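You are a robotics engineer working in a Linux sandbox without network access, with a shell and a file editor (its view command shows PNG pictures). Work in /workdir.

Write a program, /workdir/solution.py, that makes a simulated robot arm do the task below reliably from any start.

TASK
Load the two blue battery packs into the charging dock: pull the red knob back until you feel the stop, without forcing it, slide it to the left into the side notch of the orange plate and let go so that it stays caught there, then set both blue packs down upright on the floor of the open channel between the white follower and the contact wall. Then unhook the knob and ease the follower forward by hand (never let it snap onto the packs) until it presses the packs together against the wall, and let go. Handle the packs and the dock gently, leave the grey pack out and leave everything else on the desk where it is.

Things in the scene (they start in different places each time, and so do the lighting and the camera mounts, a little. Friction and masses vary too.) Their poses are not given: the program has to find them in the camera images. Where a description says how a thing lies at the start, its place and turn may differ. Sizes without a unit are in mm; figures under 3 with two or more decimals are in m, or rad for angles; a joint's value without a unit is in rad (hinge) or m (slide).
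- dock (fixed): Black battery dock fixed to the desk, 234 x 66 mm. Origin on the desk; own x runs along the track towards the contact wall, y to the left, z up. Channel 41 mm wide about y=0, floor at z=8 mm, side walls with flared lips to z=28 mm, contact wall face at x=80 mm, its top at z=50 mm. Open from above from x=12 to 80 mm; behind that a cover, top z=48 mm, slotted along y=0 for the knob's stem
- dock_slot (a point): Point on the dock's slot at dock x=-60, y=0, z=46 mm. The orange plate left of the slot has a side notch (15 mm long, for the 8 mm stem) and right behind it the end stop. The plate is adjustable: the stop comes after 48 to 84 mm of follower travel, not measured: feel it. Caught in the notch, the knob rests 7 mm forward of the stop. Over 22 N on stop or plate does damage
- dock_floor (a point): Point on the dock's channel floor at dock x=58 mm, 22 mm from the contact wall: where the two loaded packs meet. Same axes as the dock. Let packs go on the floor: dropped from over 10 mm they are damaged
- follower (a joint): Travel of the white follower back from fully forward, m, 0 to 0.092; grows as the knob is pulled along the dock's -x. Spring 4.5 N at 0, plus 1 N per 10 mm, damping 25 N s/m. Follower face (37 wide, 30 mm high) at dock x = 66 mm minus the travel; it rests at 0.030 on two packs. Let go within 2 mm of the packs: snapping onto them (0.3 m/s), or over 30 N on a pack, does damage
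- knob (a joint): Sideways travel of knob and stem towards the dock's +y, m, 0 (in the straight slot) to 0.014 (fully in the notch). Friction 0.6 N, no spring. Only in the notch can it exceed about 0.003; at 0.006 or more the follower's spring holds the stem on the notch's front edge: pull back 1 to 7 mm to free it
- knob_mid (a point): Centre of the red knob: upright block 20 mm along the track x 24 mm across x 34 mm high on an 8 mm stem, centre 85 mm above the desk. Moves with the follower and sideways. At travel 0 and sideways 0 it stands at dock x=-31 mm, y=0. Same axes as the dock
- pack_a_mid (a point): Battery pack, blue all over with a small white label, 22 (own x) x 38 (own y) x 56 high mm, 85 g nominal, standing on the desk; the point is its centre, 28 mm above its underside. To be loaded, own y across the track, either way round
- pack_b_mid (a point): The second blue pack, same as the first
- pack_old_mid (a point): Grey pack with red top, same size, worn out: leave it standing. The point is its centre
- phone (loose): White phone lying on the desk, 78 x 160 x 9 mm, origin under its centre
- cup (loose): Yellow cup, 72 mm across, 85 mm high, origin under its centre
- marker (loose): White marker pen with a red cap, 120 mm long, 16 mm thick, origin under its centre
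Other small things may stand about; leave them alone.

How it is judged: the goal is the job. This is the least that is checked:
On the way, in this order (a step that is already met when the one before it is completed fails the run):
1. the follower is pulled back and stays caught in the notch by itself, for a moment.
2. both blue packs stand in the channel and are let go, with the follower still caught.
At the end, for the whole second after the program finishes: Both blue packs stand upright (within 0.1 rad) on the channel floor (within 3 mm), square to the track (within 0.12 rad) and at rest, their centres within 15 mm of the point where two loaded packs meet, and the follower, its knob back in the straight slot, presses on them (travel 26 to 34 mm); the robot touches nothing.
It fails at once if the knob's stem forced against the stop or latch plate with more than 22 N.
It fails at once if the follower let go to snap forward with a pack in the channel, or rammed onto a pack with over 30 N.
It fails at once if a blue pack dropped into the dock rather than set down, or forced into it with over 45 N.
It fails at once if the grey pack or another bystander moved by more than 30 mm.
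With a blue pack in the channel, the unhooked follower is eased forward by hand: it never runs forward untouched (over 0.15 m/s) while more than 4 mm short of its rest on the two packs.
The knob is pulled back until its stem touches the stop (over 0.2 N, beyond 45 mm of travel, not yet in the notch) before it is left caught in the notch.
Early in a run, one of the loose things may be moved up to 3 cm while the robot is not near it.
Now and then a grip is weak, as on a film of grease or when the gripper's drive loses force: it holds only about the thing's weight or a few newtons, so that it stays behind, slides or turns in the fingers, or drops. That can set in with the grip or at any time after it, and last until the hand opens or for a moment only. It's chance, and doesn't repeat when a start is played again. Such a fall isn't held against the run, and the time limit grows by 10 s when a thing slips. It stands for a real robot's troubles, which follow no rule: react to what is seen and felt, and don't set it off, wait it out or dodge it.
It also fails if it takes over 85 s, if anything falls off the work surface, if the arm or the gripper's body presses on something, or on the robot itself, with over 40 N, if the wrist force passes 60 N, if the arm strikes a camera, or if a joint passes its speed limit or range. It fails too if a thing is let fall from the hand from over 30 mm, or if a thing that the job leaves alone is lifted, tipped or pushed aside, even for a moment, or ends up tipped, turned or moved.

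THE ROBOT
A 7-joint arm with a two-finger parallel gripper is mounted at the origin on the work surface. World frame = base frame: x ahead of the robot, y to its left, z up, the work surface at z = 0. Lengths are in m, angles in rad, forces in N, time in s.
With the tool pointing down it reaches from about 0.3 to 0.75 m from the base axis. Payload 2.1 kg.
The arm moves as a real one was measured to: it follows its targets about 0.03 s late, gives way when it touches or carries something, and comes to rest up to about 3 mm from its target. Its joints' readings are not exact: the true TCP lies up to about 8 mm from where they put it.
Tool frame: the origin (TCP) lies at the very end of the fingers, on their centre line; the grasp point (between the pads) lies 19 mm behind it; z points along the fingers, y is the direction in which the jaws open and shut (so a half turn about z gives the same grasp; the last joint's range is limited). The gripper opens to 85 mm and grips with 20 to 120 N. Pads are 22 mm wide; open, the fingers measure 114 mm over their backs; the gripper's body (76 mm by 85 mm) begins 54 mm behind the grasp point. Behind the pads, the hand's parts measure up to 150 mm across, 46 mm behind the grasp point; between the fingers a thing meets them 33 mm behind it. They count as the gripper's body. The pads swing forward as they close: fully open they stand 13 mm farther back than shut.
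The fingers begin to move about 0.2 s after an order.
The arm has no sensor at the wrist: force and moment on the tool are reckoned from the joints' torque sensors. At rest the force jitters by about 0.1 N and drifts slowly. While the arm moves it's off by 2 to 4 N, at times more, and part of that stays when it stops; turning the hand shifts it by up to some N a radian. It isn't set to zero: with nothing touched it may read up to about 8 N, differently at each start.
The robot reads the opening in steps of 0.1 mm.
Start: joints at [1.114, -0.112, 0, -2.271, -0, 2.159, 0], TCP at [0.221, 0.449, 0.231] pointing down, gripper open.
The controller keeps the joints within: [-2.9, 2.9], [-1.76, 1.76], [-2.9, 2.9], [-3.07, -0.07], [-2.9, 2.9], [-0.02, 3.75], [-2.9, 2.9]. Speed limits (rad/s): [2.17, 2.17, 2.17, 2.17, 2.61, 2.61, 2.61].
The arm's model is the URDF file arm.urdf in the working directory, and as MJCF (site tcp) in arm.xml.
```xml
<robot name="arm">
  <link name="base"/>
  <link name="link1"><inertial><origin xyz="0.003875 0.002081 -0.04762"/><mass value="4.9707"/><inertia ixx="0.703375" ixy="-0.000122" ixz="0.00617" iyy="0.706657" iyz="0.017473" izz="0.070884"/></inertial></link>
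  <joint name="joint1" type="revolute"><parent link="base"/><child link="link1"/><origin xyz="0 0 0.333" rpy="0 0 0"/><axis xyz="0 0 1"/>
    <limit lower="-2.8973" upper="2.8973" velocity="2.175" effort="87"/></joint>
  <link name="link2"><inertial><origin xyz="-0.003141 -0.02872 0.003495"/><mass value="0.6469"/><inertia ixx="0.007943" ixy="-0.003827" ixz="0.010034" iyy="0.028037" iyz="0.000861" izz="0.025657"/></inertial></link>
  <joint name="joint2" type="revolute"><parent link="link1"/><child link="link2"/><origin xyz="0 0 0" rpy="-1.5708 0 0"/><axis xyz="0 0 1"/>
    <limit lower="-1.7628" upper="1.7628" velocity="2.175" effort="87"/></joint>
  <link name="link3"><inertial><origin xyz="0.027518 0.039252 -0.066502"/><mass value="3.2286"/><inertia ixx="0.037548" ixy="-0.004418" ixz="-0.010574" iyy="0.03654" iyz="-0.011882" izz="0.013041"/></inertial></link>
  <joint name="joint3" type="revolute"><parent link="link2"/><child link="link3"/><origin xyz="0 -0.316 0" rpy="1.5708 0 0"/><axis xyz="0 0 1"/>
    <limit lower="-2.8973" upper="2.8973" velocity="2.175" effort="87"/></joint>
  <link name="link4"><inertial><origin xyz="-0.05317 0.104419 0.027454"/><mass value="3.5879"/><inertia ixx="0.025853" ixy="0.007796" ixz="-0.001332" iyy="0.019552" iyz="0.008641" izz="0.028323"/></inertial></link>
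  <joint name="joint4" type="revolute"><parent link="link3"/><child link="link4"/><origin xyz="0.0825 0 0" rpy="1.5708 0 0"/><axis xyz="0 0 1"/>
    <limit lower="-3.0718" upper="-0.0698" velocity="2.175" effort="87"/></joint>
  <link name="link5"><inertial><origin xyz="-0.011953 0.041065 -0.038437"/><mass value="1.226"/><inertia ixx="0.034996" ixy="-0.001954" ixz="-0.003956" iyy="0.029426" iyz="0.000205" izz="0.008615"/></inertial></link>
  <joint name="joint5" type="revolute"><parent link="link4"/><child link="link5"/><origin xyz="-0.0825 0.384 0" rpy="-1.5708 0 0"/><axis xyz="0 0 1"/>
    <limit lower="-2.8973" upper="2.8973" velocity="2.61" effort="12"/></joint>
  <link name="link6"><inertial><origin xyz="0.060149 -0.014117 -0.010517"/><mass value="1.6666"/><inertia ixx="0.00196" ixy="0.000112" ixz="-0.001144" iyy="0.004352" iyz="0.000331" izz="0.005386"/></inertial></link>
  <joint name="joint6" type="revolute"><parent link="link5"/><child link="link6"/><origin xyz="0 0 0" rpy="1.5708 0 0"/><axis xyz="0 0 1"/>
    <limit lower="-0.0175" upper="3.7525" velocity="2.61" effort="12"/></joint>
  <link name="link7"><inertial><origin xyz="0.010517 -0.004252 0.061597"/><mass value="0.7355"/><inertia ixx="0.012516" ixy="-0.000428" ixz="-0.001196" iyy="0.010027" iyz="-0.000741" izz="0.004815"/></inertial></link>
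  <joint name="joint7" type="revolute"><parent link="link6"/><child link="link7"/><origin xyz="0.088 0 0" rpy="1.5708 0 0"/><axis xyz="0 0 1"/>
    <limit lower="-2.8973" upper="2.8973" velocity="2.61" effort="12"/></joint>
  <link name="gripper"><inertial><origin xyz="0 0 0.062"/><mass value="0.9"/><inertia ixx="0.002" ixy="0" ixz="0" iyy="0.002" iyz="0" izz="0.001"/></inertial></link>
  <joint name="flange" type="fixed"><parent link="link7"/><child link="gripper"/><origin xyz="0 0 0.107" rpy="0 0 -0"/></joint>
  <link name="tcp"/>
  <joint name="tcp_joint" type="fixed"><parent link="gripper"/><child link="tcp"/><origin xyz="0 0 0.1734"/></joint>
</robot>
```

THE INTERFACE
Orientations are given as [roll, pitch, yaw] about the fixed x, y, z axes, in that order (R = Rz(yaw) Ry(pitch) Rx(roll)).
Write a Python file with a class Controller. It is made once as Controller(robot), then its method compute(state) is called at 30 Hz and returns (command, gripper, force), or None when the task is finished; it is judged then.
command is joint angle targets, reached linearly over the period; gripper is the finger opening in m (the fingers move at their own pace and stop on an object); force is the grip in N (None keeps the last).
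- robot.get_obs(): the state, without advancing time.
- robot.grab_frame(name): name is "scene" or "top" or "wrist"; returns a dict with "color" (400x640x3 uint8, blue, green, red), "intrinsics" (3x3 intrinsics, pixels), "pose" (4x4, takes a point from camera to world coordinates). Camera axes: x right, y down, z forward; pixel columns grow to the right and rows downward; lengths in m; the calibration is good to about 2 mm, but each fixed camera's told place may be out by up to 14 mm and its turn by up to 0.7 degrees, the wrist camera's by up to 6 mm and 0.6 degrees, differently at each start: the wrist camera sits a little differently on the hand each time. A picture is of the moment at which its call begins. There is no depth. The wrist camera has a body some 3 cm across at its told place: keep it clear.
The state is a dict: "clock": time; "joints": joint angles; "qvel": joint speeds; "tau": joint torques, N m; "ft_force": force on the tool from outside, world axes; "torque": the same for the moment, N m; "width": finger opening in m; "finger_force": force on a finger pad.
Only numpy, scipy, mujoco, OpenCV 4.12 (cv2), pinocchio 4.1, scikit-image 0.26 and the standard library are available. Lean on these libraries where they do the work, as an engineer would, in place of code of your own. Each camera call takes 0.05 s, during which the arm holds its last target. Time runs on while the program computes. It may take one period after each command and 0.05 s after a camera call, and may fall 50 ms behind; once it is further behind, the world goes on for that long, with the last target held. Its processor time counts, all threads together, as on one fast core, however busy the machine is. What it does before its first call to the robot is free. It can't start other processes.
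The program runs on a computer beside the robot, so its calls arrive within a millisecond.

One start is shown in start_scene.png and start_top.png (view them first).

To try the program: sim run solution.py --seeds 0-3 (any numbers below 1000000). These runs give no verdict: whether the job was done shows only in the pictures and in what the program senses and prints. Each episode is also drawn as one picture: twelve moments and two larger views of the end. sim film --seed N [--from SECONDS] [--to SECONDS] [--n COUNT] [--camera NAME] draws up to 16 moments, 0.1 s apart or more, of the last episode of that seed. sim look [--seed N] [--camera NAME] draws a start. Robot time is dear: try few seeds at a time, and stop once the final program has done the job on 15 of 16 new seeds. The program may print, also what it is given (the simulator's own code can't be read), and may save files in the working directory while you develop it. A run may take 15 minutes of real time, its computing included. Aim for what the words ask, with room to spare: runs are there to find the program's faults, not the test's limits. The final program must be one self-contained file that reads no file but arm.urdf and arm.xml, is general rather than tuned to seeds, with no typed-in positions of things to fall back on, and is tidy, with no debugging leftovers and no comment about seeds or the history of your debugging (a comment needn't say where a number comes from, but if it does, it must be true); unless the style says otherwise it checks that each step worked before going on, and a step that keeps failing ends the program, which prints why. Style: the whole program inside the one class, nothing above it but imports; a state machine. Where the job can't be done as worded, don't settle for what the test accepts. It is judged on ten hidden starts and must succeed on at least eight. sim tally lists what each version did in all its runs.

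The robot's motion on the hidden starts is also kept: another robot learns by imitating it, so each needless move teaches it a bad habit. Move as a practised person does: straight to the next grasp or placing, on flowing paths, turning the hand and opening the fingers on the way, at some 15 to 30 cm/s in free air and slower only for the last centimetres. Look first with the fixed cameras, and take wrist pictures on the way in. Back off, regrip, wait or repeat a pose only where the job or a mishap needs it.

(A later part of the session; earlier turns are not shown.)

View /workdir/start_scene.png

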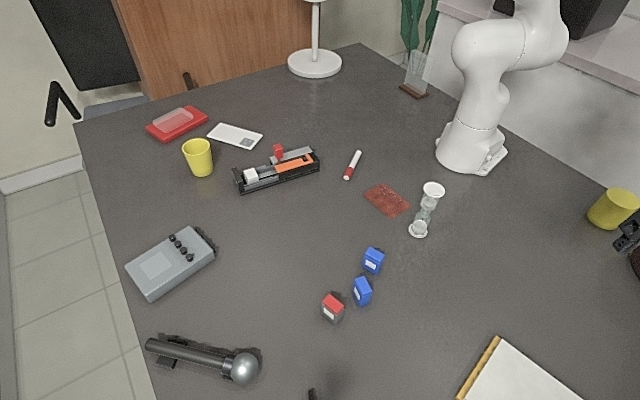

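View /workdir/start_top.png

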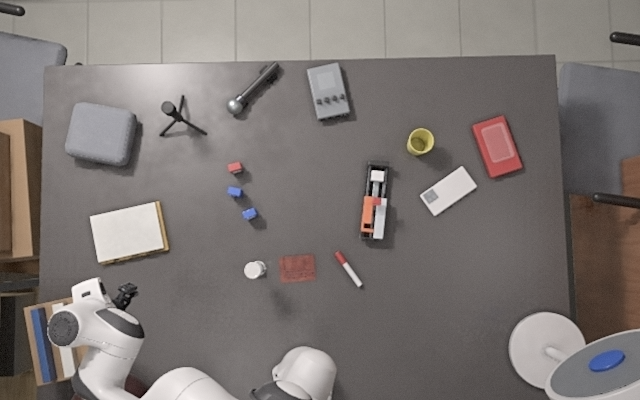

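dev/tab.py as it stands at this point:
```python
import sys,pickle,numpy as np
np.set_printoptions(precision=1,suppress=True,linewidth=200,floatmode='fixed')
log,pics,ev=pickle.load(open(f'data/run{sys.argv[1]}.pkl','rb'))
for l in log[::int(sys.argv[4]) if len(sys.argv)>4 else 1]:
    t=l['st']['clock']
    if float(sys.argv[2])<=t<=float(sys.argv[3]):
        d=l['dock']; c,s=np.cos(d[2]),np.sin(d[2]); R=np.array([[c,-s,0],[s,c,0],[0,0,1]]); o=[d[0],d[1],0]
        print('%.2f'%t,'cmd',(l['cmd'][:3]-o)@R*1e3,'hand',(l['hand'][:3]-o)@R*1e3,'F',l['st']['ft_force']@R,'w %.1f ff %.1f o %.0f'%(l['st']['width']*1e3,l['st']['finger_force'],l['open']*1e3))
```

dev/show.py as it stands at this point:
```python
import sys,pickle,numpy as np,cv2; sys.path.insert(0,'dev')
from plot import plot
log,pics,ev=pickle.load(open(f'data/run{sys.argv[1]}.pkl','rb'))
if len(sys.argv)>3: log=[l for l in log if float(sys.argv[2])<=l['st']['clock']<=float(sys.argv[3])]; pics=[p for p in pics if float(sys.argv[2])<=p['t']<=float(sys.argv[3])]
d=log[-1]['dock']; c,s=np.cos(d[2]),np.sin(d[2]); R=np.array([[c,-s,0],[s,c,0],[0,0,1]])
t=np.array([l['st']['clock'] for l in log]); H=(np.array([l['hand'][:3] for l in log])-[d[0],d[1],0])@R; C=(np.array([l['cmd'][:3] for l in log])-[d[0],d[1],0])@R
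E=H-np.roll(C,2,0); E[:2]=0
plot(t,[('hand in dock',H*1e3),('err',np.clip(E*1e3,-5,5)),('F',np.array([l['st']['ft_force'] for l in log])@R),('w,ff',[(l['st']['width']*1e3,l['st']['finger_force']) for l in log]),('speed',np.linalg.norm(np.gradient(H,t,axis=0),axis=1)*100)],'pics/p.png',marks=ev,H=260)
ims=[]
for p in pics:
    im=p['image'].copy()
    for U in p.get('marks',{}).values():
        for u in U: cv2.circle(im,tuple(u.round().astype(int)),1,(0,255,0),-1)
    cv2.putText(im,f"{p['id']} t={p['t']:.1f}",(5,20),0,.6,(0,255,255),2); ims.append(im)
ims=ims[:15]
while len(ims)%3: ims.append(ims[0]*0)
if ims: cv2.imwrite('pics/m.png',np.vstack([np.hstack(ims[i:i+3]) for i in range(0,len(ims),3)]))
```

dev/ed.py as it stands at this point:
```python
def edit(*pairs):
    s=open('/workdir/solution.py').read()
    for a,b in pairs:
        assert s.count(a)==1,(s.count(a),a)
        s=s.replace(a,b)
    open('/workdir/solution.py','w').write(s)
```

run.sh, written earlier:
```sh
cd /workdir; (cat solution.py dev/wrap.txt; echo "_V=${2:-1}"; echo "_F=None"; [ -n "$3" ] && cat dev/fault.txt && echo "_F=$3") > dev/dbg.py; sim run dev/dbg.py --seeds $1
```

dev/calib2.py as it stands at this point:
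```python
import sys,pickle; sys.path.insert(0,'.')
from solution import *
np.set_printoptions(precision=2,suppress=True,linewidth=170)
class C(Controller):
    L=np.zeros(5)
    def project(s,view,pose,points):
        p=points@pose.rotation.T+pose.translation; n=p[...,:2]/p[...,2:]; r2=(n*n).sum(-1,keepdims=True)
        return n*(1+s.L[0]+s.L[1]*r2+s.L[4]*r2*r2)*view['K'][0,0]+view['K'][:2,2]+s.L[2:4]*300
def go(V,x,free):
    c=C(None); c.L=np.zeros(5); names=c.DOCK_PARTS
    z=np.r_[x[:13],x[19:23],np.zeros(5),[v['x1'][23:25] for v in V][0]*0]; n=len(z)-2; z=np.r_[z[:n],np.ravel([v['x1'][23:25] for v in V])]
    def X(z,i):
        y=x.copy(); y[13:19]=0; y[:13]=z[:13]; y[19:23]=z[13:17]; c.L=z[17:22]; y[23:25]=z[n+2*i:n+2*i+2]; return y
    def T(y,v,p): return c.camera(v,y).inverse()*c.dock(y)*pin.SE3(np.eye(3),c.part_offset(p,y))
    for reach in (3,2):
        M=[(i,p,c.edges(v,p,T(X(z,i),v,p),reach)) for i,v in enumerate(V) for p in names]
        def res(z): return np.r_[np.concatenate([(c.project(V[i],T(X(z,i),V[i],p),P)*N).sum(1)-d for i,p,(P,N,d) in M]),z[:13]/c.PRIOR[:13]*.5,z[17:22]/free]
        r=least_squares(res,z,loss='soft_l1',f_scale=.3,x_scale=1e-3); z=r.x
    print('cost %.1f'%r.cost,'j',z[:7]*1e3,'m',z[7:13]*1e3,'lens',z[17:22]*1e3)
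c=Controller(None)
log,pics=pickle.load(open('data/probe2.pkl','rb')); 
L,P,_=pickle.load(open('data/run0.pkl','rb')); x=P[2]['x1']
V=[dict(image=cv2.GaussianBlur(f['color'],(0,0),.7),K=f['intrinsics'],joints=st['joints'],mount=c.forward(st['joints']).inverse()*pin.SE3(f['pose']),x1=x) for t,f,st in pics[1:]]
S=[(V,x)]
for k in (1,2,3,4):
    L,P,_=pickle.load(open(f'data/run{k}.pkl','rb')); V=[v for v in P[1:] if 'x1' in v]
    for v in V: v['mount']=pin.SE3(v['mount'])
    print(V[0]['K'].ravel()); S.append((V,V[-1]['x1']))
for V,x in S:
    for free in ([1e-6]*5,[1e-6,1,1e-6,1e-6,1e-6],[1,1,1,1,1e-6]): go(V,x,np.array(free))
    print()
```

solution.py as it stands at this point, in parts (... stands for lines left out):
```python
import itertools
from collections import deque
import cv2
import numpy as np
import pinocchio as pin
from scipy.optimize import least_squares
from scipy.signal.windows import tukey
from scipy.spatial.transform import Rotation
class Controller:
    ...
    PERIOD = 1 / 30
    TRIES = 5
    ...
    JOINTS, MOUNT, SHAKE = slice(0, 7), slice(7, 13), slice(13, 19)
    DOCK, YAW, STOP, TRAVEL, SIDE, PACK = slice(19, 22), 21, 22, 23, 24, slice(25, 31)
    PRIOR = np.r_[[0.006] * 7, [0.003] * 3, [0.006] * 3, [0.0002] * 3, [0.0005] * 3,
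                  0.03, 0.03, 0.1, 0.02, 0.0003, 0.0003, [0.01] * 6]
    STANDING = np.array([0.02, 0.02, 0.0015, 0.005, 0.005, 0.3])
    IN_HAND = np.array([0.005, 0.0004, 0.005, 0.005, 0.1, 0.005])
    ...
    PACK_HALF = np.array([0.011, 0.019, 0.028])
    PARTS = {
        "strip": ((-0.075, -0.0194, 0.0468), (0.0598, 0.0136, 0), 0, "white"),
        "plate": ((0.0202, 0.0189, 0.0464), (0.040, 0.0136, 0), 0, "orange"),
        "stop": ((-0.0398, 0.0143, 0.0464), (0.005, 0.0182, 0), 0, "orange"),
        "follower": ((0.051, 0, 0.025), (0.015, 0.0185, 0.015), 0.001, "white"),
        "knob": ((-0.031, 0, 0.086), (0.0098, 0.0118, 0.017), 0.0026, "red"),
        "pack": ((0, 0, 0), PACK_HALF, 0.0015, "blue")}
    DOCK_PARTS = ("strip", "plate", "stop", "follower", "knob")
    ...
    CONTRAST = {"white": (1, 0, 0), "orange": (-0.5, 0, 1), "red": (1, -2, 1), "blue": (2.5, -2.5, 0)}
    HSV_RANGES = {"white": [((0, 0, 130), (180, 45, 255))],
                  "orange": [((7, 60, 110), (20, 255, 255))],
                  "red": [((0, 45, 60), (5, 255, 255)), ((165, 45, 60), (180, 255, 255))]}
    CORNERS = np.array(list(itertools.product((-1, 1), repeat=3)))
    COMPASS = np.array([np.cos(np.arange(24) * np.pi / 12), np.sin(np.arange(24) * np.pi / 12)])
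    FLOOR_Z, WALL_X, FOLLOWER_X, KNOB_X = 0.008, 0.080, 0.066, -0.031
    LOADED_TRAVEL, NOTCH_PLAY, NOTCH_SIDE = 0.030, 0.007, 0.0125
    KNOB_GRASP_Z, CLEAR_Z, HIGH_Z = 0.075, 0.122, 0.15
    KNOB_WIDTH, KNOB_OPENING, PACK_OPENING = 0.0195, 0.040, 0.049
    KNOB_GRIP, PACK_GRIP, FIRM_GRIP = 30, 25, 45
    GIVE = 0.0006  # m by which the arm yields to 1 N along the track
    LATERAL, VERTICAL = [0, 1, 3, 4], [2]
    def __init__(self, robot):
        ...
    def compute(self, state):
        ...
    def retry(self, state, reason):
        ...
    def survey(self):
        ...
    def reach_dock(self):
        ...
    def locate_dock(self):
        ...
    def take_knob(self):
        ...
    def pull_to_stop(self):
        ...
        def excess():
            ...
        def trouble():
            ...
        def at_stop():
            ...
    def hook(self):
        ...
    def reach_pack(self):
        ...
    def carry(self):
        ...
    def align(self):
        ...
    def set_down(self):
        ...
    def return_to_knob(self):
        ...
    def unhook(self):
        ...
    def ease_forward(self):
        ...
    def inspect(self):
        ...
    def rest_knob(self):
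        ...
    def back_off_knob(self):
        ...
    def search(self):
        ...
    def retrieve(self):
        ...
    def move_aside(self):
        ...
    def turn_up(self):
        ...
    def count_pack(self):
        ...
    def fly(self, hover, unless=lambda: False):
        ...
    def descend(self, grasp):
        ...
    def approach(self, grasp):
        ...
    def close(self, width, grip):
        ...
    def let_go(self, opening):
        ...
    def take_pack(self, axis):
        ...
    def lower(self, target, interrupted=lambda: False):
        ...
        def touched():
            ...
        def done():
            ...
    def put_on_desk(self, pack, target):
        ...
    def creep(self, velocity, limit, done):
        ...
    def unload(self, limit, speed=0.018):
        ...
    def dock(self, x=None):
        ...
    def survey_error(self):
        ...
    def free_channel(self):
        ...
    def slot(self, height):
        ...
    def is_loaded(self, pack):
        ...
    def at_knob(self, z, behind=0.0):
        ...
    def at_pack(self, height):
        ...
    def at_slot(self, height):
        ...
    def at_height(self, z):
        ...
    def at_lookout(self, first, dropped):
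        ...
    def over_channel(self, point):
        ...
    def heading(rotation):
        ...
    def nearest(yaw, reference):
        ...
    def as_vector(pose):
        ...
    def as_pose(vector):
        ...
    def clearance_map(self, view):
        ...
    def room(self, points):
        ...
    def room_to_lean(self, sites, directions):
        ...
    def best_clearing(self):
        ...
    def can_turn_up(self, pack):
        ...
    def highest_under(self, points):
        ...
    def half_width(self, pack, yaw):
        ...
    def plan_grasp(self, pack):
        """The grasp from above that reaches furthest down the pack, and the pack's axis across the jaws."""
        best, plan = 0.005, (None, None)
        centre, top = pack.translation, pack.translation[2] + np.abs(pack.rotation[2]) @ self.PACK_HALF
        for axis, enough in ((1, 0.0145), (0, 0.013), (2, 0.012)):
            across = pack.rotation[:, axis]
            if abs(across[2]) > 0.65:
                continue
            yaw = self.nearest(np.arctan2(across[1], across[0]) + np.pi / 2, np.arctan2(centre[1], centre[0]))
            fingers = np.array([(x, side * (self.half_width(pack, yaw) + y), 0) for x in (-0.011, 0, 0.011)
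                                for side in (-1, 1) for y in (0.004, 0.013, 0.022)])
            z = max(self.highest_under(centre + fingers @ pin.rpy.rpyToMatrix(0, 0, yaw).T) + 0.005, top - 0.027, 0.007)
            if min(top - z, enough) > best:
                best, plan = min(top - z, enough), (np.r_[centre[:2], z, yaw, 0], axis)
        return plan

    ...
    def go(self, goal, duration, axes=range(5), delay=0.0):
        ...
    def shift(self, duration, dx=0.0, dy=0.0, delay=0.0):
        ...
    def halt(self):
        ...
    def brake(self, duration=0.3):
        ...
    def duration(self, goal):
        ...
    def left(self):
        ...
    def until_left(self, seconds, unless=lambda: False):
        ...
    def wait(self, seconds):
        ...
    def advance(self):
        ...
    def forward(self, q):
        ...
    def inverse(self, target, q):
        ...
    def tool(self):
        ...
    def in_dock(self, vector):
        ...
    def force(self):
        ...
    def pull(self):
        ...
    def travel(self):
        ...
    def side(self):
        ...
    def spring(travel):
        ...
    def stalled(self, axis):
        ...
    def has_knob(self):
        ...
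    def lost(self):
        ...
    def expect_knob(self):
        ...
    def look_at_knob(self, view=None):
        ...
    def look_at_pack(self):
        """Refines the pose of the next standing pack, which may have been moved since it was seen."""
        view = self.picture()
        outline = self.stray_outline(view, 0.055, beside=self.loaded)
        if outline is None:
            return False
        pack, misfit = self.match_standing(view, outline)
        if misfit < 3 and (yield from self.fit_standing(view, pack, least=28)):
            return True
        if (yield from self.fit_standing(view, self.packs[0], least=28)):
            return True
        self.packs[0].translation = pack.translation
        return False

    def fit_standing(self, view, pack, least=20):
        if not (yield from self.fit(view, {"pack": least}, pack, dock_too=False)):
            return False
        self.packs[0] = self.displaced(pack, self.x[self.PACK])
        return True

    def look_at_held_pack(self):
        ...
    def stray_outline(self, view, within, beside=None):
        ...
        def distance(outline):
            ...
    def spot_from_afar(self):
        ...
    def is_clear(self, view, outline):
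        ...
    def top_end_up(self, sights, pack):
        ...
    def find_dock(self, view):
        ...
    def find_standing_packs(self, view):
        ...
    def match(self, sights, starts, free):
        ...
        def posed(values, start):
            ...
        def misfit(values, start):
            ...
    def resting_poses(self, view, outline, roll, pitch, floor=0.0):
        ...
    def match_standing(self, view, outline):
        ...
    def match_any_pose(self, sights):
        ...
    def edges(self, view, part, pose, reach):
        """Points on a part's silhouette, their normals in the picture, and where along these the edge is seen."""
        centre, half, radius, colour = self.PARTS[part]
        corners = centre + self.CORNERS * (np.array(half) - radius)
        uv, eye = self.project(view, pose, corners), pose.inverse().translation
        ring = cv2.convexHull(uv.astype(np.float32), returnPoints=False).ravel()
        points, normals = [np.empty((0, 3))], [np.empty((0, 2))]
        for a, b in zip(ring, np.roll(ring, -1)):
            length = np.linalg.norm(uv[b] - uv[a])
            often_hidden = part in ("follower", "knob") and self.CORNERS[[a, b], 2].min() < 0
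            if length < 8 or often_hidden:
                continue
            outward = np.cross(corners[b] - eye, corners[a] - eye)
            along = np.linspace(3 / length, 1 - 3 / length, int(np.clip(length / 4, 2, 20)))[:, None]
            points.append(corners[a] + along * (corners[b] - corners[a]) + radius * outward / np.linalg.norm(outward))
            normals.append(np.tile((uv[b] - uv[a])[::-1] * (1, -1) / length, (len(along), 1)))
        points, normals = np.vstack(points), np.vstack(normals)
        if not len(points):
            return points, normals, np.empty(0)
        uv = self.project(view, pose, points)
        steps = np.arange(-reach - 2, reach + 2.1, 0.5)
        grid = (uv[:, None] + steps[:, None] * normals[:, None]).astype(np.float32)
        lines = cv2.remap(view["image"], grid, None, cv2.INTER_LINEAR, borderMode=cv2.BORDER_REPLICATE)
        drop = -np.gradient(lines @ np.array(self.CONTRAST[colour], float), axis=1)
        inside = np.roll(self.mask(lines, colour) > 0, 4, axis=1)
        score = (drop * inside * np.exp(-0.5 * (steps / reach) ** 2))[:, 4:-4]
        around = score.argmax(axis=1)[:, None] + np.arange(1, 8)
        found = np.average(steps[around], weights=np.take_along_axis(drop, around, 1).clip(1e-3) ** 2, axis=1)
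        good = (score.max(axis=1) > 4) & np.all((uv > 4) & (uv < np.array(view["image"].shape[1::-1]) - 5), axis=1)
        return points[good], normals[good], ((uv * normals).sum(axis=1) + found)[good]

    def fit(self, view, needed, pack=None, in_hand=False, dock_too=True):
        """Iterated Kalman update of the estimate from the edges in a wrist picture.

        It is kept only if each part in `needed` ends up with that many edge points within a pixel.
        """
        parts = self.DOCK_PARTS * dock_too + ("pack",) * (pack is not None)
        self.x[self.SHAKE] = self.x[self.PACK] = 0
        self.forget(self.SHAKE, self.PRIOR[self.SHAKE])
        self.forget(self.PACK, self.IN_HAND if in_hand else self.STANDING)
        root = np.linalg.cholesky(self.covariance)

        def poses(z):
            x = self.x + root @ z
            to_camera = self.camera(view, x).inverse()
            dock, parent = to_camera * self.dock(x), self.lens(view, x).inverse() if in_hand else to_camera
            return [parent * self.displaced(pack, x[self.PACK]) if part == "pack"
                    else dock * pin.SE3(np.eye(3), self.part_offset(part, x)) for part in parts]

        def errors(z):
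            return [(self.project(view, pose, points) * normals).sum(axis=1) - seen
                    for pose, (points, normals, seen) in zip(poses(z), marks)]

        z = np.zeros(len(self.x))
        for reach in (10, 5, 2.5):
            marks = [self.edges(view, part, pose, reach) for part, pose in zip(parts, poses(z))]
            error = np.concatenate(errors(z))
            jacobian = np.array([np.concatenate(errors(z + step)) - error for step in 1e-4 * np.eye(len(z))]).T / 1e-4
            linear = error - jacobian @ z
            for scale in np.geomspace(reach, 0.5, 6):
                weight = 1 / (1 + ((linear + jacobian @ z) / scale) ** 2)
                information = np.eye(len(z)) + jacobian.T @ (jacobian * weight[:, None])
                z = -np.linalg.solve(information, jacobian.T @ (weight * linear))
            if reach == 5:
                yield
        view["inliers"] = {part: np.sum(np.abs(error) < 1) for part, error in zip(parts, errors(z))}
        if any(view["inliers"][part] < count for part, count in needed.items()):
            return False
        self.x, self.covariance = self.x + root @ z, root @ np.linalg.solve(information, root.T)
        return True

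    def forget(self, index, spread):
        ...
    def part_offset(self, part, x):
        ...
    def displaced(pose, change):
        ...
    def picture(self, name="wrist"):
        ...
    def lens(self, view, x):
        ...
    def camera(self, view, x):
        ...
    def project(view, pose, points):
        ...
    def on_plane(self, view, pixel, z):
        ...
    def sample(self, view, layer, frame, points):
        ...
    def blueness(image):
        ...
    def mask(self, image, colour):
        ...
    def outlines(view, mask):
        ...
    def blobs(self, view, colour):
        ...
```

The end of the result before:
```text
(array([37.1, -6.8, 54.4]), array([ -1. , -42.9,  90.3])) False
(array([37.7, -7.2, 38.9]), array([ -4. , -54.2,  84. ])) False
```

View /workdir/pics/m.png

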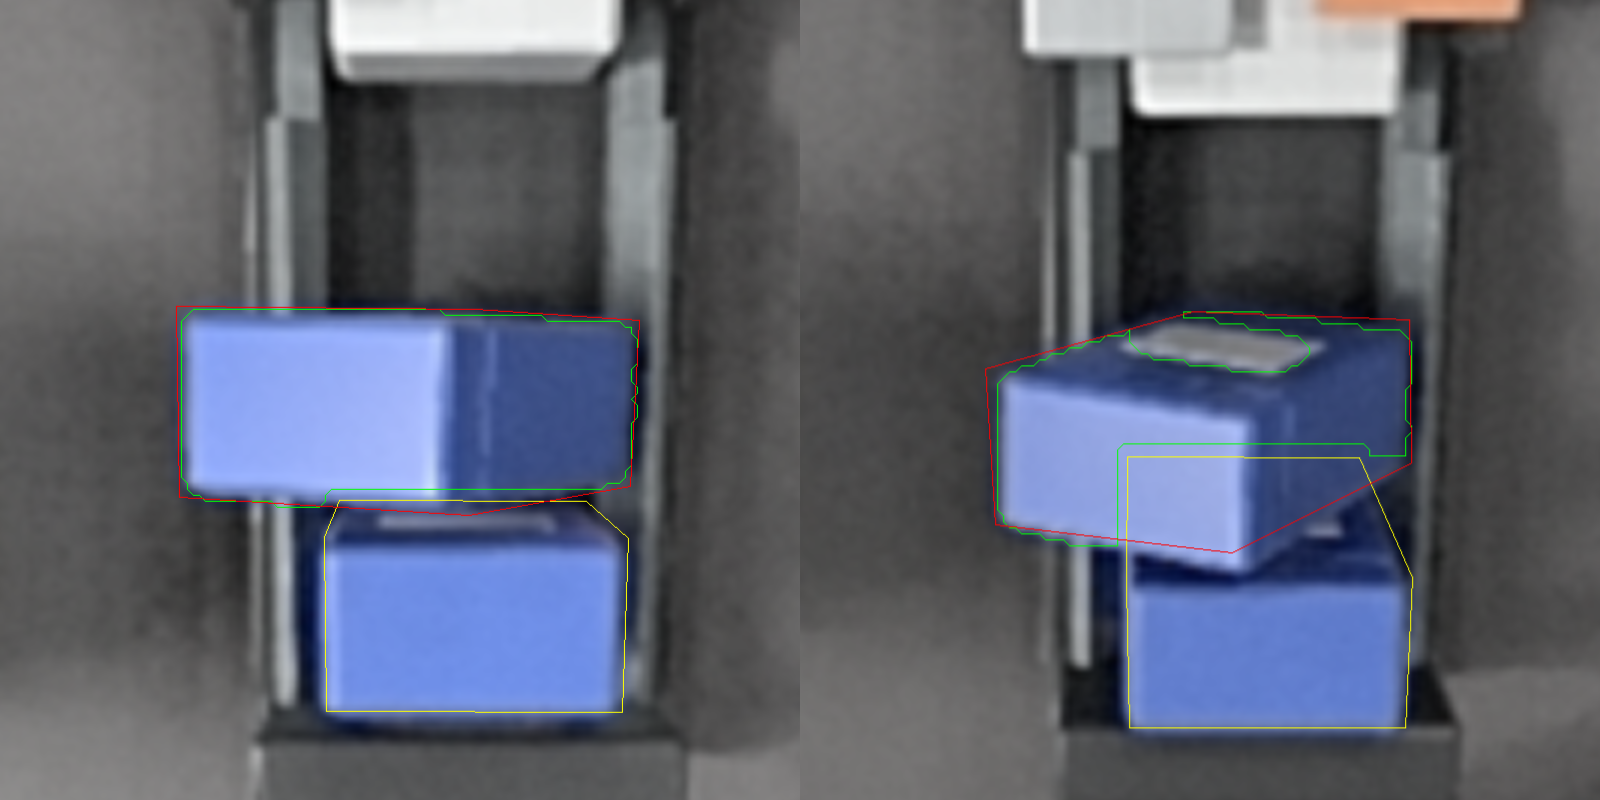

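```bash
cd /workdir; bash dev/run.sh 12-12 0 "drop(1,height=0.06)"; bash dev/run.sh 14-14 0 "drop(0,height=0.05)";  bash dev/run.sh 15-15 0 "drop(0,dist=0.045)"
```

```text
seed 12: ran (44.77 s)
  peaks (forces smoothed over 0.04 s; joint_speed as a share of its limit): {'wrist_N': 31.92, 'joint_speed': 0.61}
  printed:
      15.2 lowered 0.2
      INJECT 21.48
      21.7 lowered 38.3
      DIP 21.72 set_down ff 0.0
    Trying again: the pack slipped or met something above the floor.
      22.1 pic9 ok=False [31, 32, 0, 38, 0, 23] stop/trav/side [80.3 72.6 12.2] pack [0. 0. 0. 0. 0. 0.]
    Trying again: the pack slipped out of the fingers.
      24.2 match n=1 resting=False (array([37.2, -6.7, 56.5]), array([-1., 39., 92.]))
        labelled False [ -7. -39.  92.]
      25.5 match n=2 resting=False (array([37.3, -6.8, 45.5]), array([ 4., 48., 88.]))
        labelled False [-11. -47.  88.]
    Trying again: the pack is not in its place.
    Trying again: the pack slipped out of the fingers.
      29.6 match n=1 resting=False (array([ 37.4, -10.6,  57.1]), array([ 1., 48., 88.]))
        labelled False [ -9. -47.  88.]
      30.9 match n=2 resting=False (array([ 37.6, -10.7,  45.8]), array([ 4., 58., 81.]))
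        labelled False [-12. -57.  81.]
    Trying again: the pack is not in its place.
    Trying again: the pack slipped out of the fingers.
      34.9 match n=1 resting=False (array([37.3, -7.4, 55. ]), array([ 1., 43., 90.]))
        labelled False [ -7. -42.  90.]
      36.2 match n=2 resting=False (array([37.4, -7.1, 44.7]), array([ 3., 51., 86.]))
        labelled False [ -9. -50.  86.]
    Trying again: the pack is not in its place.
    Trying again: the pack slipped out of the fingers.
      40.3 match n=1 resting=False (array([ 37.6, -10.4,  53.8]), array([ 3., 52., 85.]))
        labelled False [-10. -51.  85.]
      41.6 match n=2 resting=False (array([ 37.7, -10.5,  45.4]), array([ 4., 60., 80.]))
        labelled False [-11. -59.  80.]
    Trying again: the pack is not in its place.
    Giving up: the pack slipped out of the fingers.
    reach_dock@0.0 locate_dock@3.2 take_knob@3.3 pull_to_stop@5.4 hook@7.1 reach_pack@8.9 carry@12.1 align@13.8 set_down@13.9 reach_pack@15.6 carry@19.0 align@21.1 set_down@21.2 align@22.1 search@22.2 retrieve@25.5 search@27.5 retrieve@30.9 search@32.8 retrieve@36.2 search@38.2 retrieve@41.6 carry@43.5
    log 14 final [80.3 72.5 12.2] max cpu ms 45
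seed 12 drawn, picture: /workdir/pics/film_21_12.png
1 run
seed 14: ran (35.28 s, 0.05 s of it while the program computed)
  peaks (forces smoothed over 0.04 s; joint_speed as a share of its limit): {'wrist_N': 16.08, 'joint_speed': 0.68}
  printed:
      10.2 pic4 ok=False [24] stop/trav/side [64.9 57.3 13. ] pack [0. 0. 0. 0. 0. 0.]
      10.2 pic4 ok=False [17] stop/trav/side [64.9 57.3 13. ] pack [0. 0. 0. 0. 0. 0.]
      INJECT 14.75
      15.0 lowered 31.0
      DIP 14.98 set_down ff 0.0
    Trying again: the pack slipped or met something above the floor.
      15.4 pic7 ok=False [26, 31, 0, 37, 0, 24] stop/trav/side [64.9 57.1 12.9] pack [0. 0. 0. 0. 0. 0.]
      16.4 lowered -1.7
      DIP 20.80 carry ff 10.7
    Trying again: the pack stayed behind.
      27.2 lowered 0.2
    Both packs are loaded.
    reach_dock@0.0 locate_dock@3.1 take_knob@3.2 pull_to_stop@5.3 hook@7.0 reach_pack@8.7 carry@12.4 align@14.3 set_down@14.3 align@15.4 set_down@15.6 reach_pack@16.8 carry@20.6 reach_pack@21.5 carry@23.1 align@25.8 set_down@25.8 return_to_knob@27.6 take_knob@28.2 unhook@30.2 ease_forward@31.4 inspect@33.1
    log 15 final [64.9 30.3  0.4] max cpu ms 30
seed 14 drawn, picture: /workdir/pics/film_22_14.png
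1 run
seed 15: ran (59.33 s, 0.07 s of it while the program computed)
  peaks (forces smoothed over 0.04 s; joint_speed as a share of its limit): {'wrist_N': 15.27, 'joint_speed': 0.81}
  printed:
      DIP 11.75 carry ff 19.4
    Trying again: the pack stayed behind.
      DIP 14.23 carry ff 12.7
      INJECT 15.3
      15.9 lowered 90.6
    Trying again: the pack slipped out of the fingers.
      17.5 match n=1 resting=True (array([ 40.3, -68.3,  19. ]), array([  0., 100.,   0.]))
        labelled False [-57. -82.   0.]
      18.8 match n=2 resting=True (array([ 43.1, -67.3,  19. ]), array([  0., 100.,   0.]))
        labelled True [-55. -84.   0.]
    Trying again: the pack is not in its place.
      26.1 lowered -0.6
      27.8 match n=1 resting=True (array([-336.3,  146.8,   19. ]), array([  0., 100.,   0.]))
        labelled False [-79.  61.  -0.]
    Trying again: the pack has fallen over.
      35.3 lowered 1.0
      37.8 match n=1 resting=True (array([-337.4,  145.6,   28. ]), array([  0.,   0., 100.]))
        labelled False [  0.   0. 100.]
      39.6 match n=2 resting=True (array([-337.7,  146.9,   28. ]), array([  0.,   0., 100.]))
        labelled True [  0.   0. 100.]
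    Trying again: the pack is not in its place.
      45.4 lowered 0.6
      51.2 lowered 0.8
    Both packs are loaded.
    reach_dock@0.0 locate_dock@2.5 take_knob@2.6 pull_to_stop@4.7 hook@6.3 reach_pack@8.0 carry@11.6 reach_pack@12.5 carry@14.1 align@15.5 set_down@15.6 search@15.9 retrieve@18.8 move_aside@21.4 search@26.4 turn_up@27.8 search@35.5 retrieve@39.6 carry@41.3 align@43.8 set_down@43.9 reach_pack@45.7 carry@48.4 align@49.8 set_down@49.9 return_to_knob@51.5 take_knob@52.1 unhook@54.1 ease_forward@55.4 inspect@57.1
    log 16 final [64.6 29.9 -0. ] max cpu ms 42
seed 15 drawn, picture: /workdir/pics/film_23_15.png
1 run
```

```bash
cd /workdir; python dev/tab.py 14 26.2 27.8 2; python dev/show.py 15 9 17;cp pics/m.png pics/m2.png; python dev/tab.py 16 14.0 15 2; python dev/show.py 16 14 40; cp pics/m.png pics/m3.png
```

View /workdir/pics/m2.png

View /workdir/pics/m3.png

```text
26.20 cmd [ 37.3  -6.8 121.2] hand [ 35.8  -7.6 131.2] F [2.3 4.8 1.3] w 74.5 ff 0.0 o 75
26.27 cmd [ 37.3  -6.8 109.9] hand [ 36.7  -6.4 121.5] F [1.9 3.5 1.3] w 74.5 ff 0.0 o 75
26.33 cmd [37.3 -6.8 99.3] hand [ 37.2  -6.2 109.5] F [1.3 4.4 0.4] w 74.5 ff 0.0 o 75
26.40 cmd [37.3 -6.8 90.2] hand [37.4 -6.3 96.9] F [ 1.1  4.1 -0.9] w 74.5 ff 0.0 o 75
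26.47 cmd [37.3 -6.8 82.2] hand [37.5 -6.3 86.4] F [ 1.1  4.7 -1.7] w 74.5 ff 0.0 o 75
26.53 cmd [37.3 -6.8 74.6] hand [37.6 -6.3 78.9] F [ 1.5  4.7 -0.9] w 74.5 ff 0.0 o 75
26.60 cmd [37.3 -6.8 67.2] hand [37.5 -6.4 73.2] F [0.8 5.0 0.7] w 74.5 ff 0.0 o 75
26.67 cmd [37.3 -6.8 60.7] hand [37.3 -6.4 67.2] F [0.3 4.8 0.5] w 74.5 ff 0.0 o 75
26.73 cmd [37.3 -6.8 56.0] hand [37.2 -6.5 60.3] F [0.4 5.4 0.1] w 74.5 ff 0.0 o 44
26.80 cmd [37.3 -6.8 53.5] hand [37.3 -6.5 54.1] F [-0.1  5.6 -2.1] w 74.5 ff 0.0 o 41
26.87 cmd [37.3 -6.8 52.6] hand [37.5 -6.6 50.5] F [-0.8  5.6 -1.9] w 74.5 ff 0.0 o 38
26.93 cmd [37.3 -6.8 52.5] hand [37.7 -6.7 50.1] F [-0.4  5.7 -1.0] w 71.1 ff 0.0 o 35
27.00 cmd [37.3 -6.8 52.5] hand [38.2 -6.7 51.3] F [-0.7  6.1 -0.9] w 61.6 ff 0.0 o 0
27.07 cmd [37.3 -6.8 52.5] hand [39.0 -9.8 53.1] F [-0.2  0.9  1.6] w 51.8 ff 2.1 o 0
27.13 cmd [37.3 -6.8 52.5] hand [ 39.4 -14.1  54.6] F [1.1 0.8 2.6] w 41.6 ff 3.6 o 0
27.20 cmd [37.3 -6.8 52.5] hand [ 40.3 -14.2  57.0] F [-0.0  0.2 11.8] w 33.2 ff 21.9 o 0
27.27 cmd [37.3 -6.8 52.5] hand [ 40.9 -11.3  60.8] F [ 0.6  0.7 16.2] w 26.0 ff 22.8 o 0
27.33 cmd [37.3 -6.8 52.5] hand [40.8 -9.3 63.4] F [-0.4  1.4 31.2] w 19.9 ff 26.2 o 0
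27.40 cmd [37.3 -6.8 52.5] hand [42.6 -7.6 67.9] F [ 1.6  5.3 27.7] w 9.2 ff 20.9 o 0
27.47 cmd [37.3 -6.8 52.5] hand [43.4 -4.7 71.3] F [ 3.4  5.7 24.6] w 0.6 ff 16.1 o 0
27.53 cmd [37.3 -6.8 52.6] hand [42.1 -4.2 71.3] F [ 2.6  6.2 30.8] w 0.2 ff 21.6 o 49
27.60 cmd [37.3 -6.8 53.5] hand [41.6 -4.5 71.3] F [ 2.9  6.5 30.2] w 0.2 ff 21.7 o 49
27.67 cmd [37.3 -6.8 56.8] hand [41.4 -4.5 71.4] F [ 2.7  6.6 27.8] w 0.2 ff 20.3 o 49
27.73 cmd [37.3 -6.8 63.2] hand [41.1 -4.5 71.9] F [ 2.7  6.6 21.4] w 0.2 ff 16.1 o 49
27.80 cmd [37.3 -6.8 72.5] hand [39.7 -4.7 72.6] F [2.6 6.7 9.5] w 8.5 ff 4.5 o 49
14.03 cmd [-124.8   91.5   28.7] hand [-123.7   92.4   28.3] F [ 0.3 -2.5 -0.4] w 37.6 ff 25.3 o 0
14.10 cmd [-124.8   91.5   28.7] hand [-123.9   92.3   28.2] F [-0.2 -2.6  0.2] w 37.6 ff 25.3 o 0
14.17 cmd [-124.8   91.5   30.0] hand [-123.9   92.3   28.2] F [ 0.2 -2.3  0.1] w 37.6 ff 25.4 o 0
14.23 cmd [-124.8   91.5   34.4] hand [-124.0   92.2   28.5] F [-0.2 -2.4 -1.0] w 37.8 ff 12.7 o 0
14.30 cmd [-124.8   91.5   42.6] hand [-124.0   92.2   30.9] F [-0.3 -2.8 -2.2] w 38.0 ff 3.7 o 0
14.37 cmd [-124.8   91.5   54.4] hand [-123.7   92.4   38.2] F [ 0.4 -2.1 -2.7] w 37.1 ff 51.6 o 0
14.43 cmd [-124.8   91.5   67.9] hand [-123.3   92.6   50.9] F [ 1.9 -0.3 -1.2] w 37.1 ff 51.6 o 0
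14.50 cmd [-124.8   91.5   81.7] hand [-123.4   92.5   67.3] F [ 2.7 -1.1  0.2] w 37.1 ff 51.6 o 0
14.57 cmd [-124.7   91.5   95.5] hand [-124.1   92.0   83.8] F [ 1.4 -0.5  1.5] w 37.1 ff 51.6 o 0
14.63 cmd [-123.5   90.9  109.3] hand [-125.0   91.4   98.2] F [ 1.2 -1.0  0.3] w 37.1 ff 51.6 o 0
14.70 cmd [-119.1   88.7  123.0] hand [-125.0   90.9  110.7] F [-0.6 -0.8  0.1] w 37.1 ff 51.6 o 0
14.77 cmd [-110.4   84.6  135.3] hand [-121.6   89.6  123.2] F [-0.2 -1.1 -0.8] w 37.1 ff 51.6 o 0
14.83 cmd [-97.3  78.3 144.4] hand [-113.3   85.6  136.0] F [0.5 0.0 1.9] w 37.1 ff 51.7 o 0
14.90 cmd [-80.8  70.3 149.6] hand [-99.9  78.1 147.2] F [-1.6 -1.6  2.4] w 37.1 ff 51.7 o 0
14.97 cmd [-62.7  61.6 151.4] hand [-83.0  68.0 154.1] F [ 0.7 -2.3  2.9] w 37.1 ff 51.7 o 0
```

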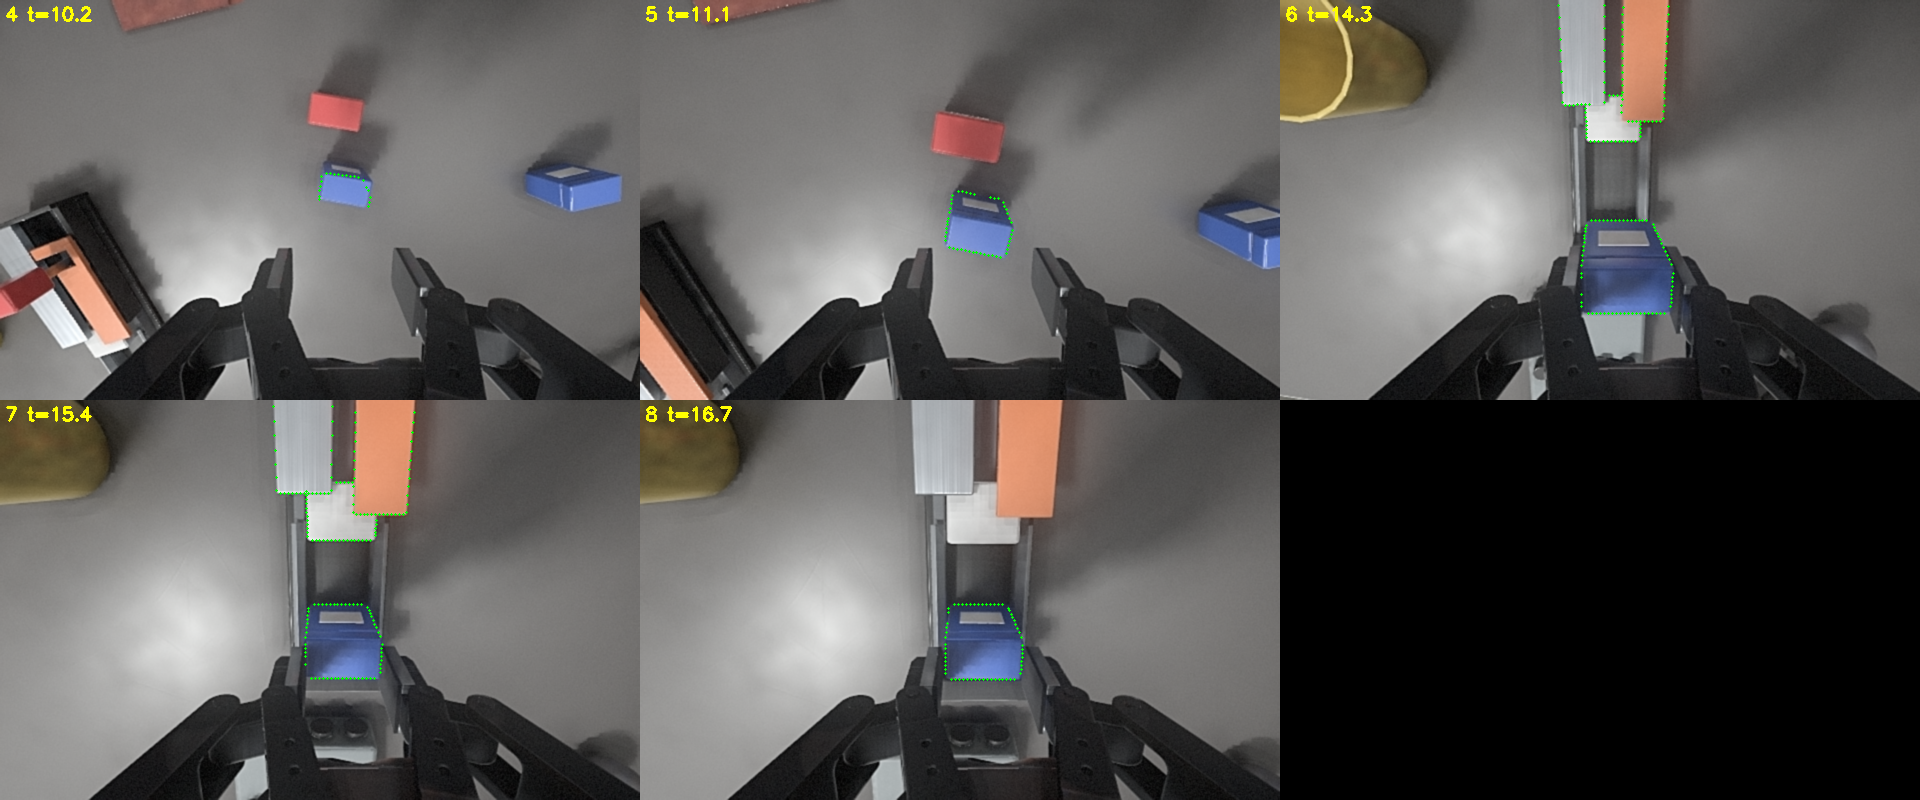

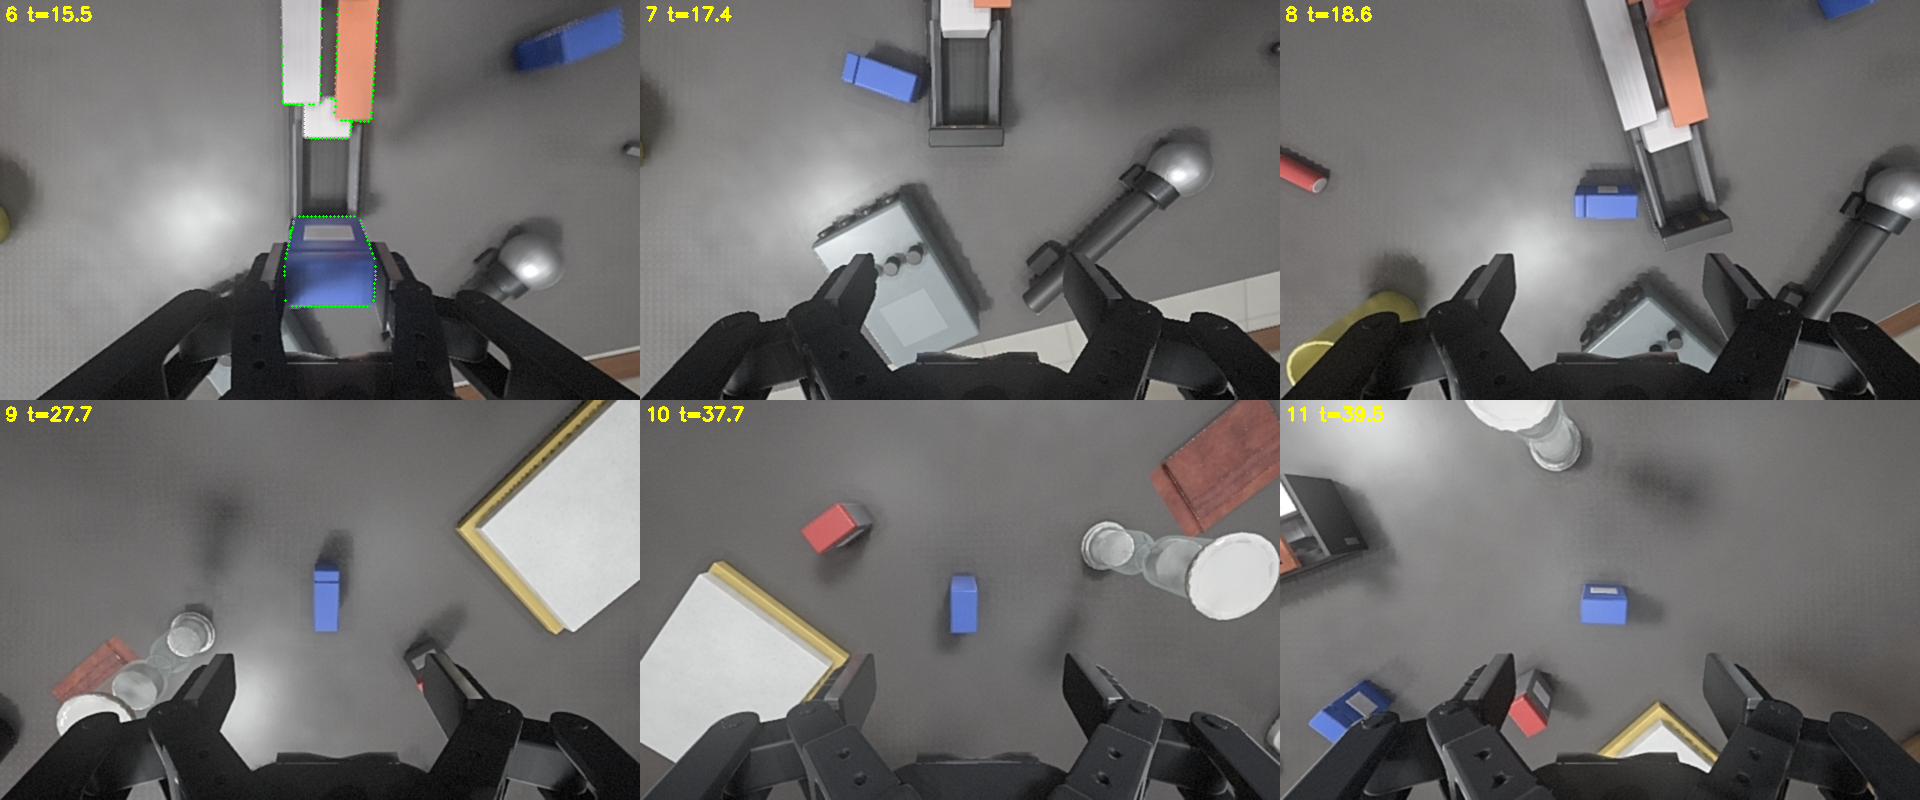

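```bash
cd /workdir; python - <<'E'
import sys; sys.path.insert(0,'dev')
from ed import edit
edit(('''            z = max(self.highest_under(centre + fingers @ pin.rpy.rpyToMatrix(0, 0, yaw).T) + 0.005, top - 0.027, 0.007)
''','''            below = self.highest_under(centre + fingers @ pin.rpy.rpyToMatrix(0, 0, yaw).T)
            z = max(below + 0.005, top - 0.027 - 0.03 * abs(across[2]), 0.007)
'''),
('''        if misfit < 3 and (yield from self.fit_standing(view, pack, least=28)):
''','''        if misfit < 3 and (yield from self.fit_standing(view, pack, least=18 if misfit < 2 else 28)):
'''),
('self.fit(view, {"pack": least}, pack, dock_too=False)','self.fit(view, {"pack": least}, pack, dock_too=False, within=4)'),
('in_hand=False, dock_too=True):','in_hand=False, dock_too=True, within=10):'),
('''        for reach in (10, 5, 2.5):
''','''        for reach in np.geomspace(within, 2.5, 3):
'''),
('''            if reach == 5:
                yield
''','''        yield
'''),
('''        steps = np.arange(-reach - 2, reach + 2.1, 0.5)
''','''        steps = np.arange(-round(2 * reach) - 4, round(2 * reach) + 5) / 2
'''))
E
cat > dev/stop.py <<'E'
import sys,pickle,numpy as np
np.set_printoptions(precision=1,suppress=True,linewidth=220)
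for k in map(int,sys.argv[1:]):
    log,P,ev=pickle.load(open(f'data/run{k}.pkl','rb')); T=np.array([l['st']['clock'] for l in log]); e={n:t for t,n in ev[::-1]}
    i=np.searchsorted(T,e['hook']); j=np.searchsorted(T,e['pull_to_stop']); d=log[i]['dock']; u=np.array([np.cos(d[2]),np.sin(d[2]),0])
    X=np.array([-(l['hand'][:3]-log[j]['hand'][:3])@u*1e3 for l in log]); F=np.array([l['st']['ft_force']@u for l in log]); F-=F[j-9]
    stop=P[2]['x1'][22]*1e3
    print(k,'x-stop',X[i-14:i+8:2]-stop,'F-spring',F[i-14:i+8:2]-4.5-stop/10,'maxF %.1f'%F[j:i+30].max(), 'pull %.1fs'%(e['hook']-e['pull_to_stop']))
E
python dev/stop.py 5 6 7 8 9 10 11 12 13 15 16
```

```text
5 x-stop [-4.3 -3.9 -3.2 -2.2 -1.1 -0.1  0.3  0.4  0.4  0.4  0.3] F-spring [2.1 2.7 2.4 2.5 2.6 2.5 4.2 6.  6.1 6.1 5.6] maxF 16.0 pull 1.4s
6 x-stop [-4.4 -3.5 -2.5 -1.4 -0.4  0.5  0.9  1.   1.   1.   0.9] F-spring [2.2 1.7 1.7 1.3 2.  1.9 3.4 5.1 5.3 5.3 4.7] maxF 17.7 pull 1.7s
7 x-stop [-4.  -3.3 -2.7 -1.9 -0.9  0.2  0.6  0.7  0.7  0.7  0.6] F-spring [-0.   0.1  0.3  0.4  0.1  0.6  1.8  3.9  4.2  4.1  3.5] maxF 16.4 pull 1.6s
8 x-stop [-4.2 -3.8 -3.  -2.  -0.9  0.1  0.5  0.6  0.6  0.6  0.5] F-spring [0.3 0.5 0.8 0.7 0.4 0.7 1.6 3.9 3.8 3.7 3.3] maxF 13.8 pull 1.5s
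9 x-stop [-5.  -3.3 -2.7 -2.2 -1.4 -0.4  0.2  0.3  0.3  0.3  0.2] F-spring [-1.  -1.8 -1.5 -1.5 -1.1 -0.4  1.9  3.4  3.3  3.1  2.6] maxF 14.3 pull 1.4s
10 x-stop [-4.6 -4.2 -3.4 -2.4 -1.3 -0.3  0.5  0.5  0.5  0.5  0.4] F-spring [1.7 1.4 1.6 1.5 1.6 1.6 4.  5.  4.7 4.3 3.7] maxF 14.5 pull 1.4s
11 x-stop [-4.3 -3.7 -2.8 -1.7 -0.7  0.3  0.7  0.7  0.7  0.7  0.6] F-spring [-1.8 -1.4 -1.5 -1.9 -1.6 -1.8 -0.3  1.9  1.9  1.4  1.2] maxF 14.6 pull 1.8s
12 x-stop [-4.2 -3.6 -2.9 -2.  -0.9  0.1  0.8  0.8  0.8  0.8  0.7] F-spring [2.5 2.8 3.  3.4 3.5 4.1 6.6 7.4 6.5 6.5 5.8] maxF 20.0 pull 1.7s
13 x-stop [-4.2 -3.6 -2.9 -2.  -0.9  0.1  0.6  0.7  0.7  0.7  0.6] F-spring [0.1 0.6 1.1 1.2 1.3 1.4 2.5 4.2 4.1 4.2 3.6] maxF 17.0 pull 1.7s
15 x-stop [-4.4 -3.3 -2.3 -1.3 -0.4  0.5  1.   1.1  1.1  1.   1. ] F-spring [0.1 0.1 0.1 0.3 0.2 0.1 0.9 2.7 2.8 2.4 1.7] maxF 13.8 pull 1.7s
16 x-stop [-4.7 -4.1 -3.2 -2.2 -1.2 -0.2  0.6  0.6  0.6  0.6  0.5] F-spring [1.5 1.9 2.3 2.2 2.  2.2 4.6 4.6 4.7 4.6 3.8] maxF 15.7 pull 1.6s
```

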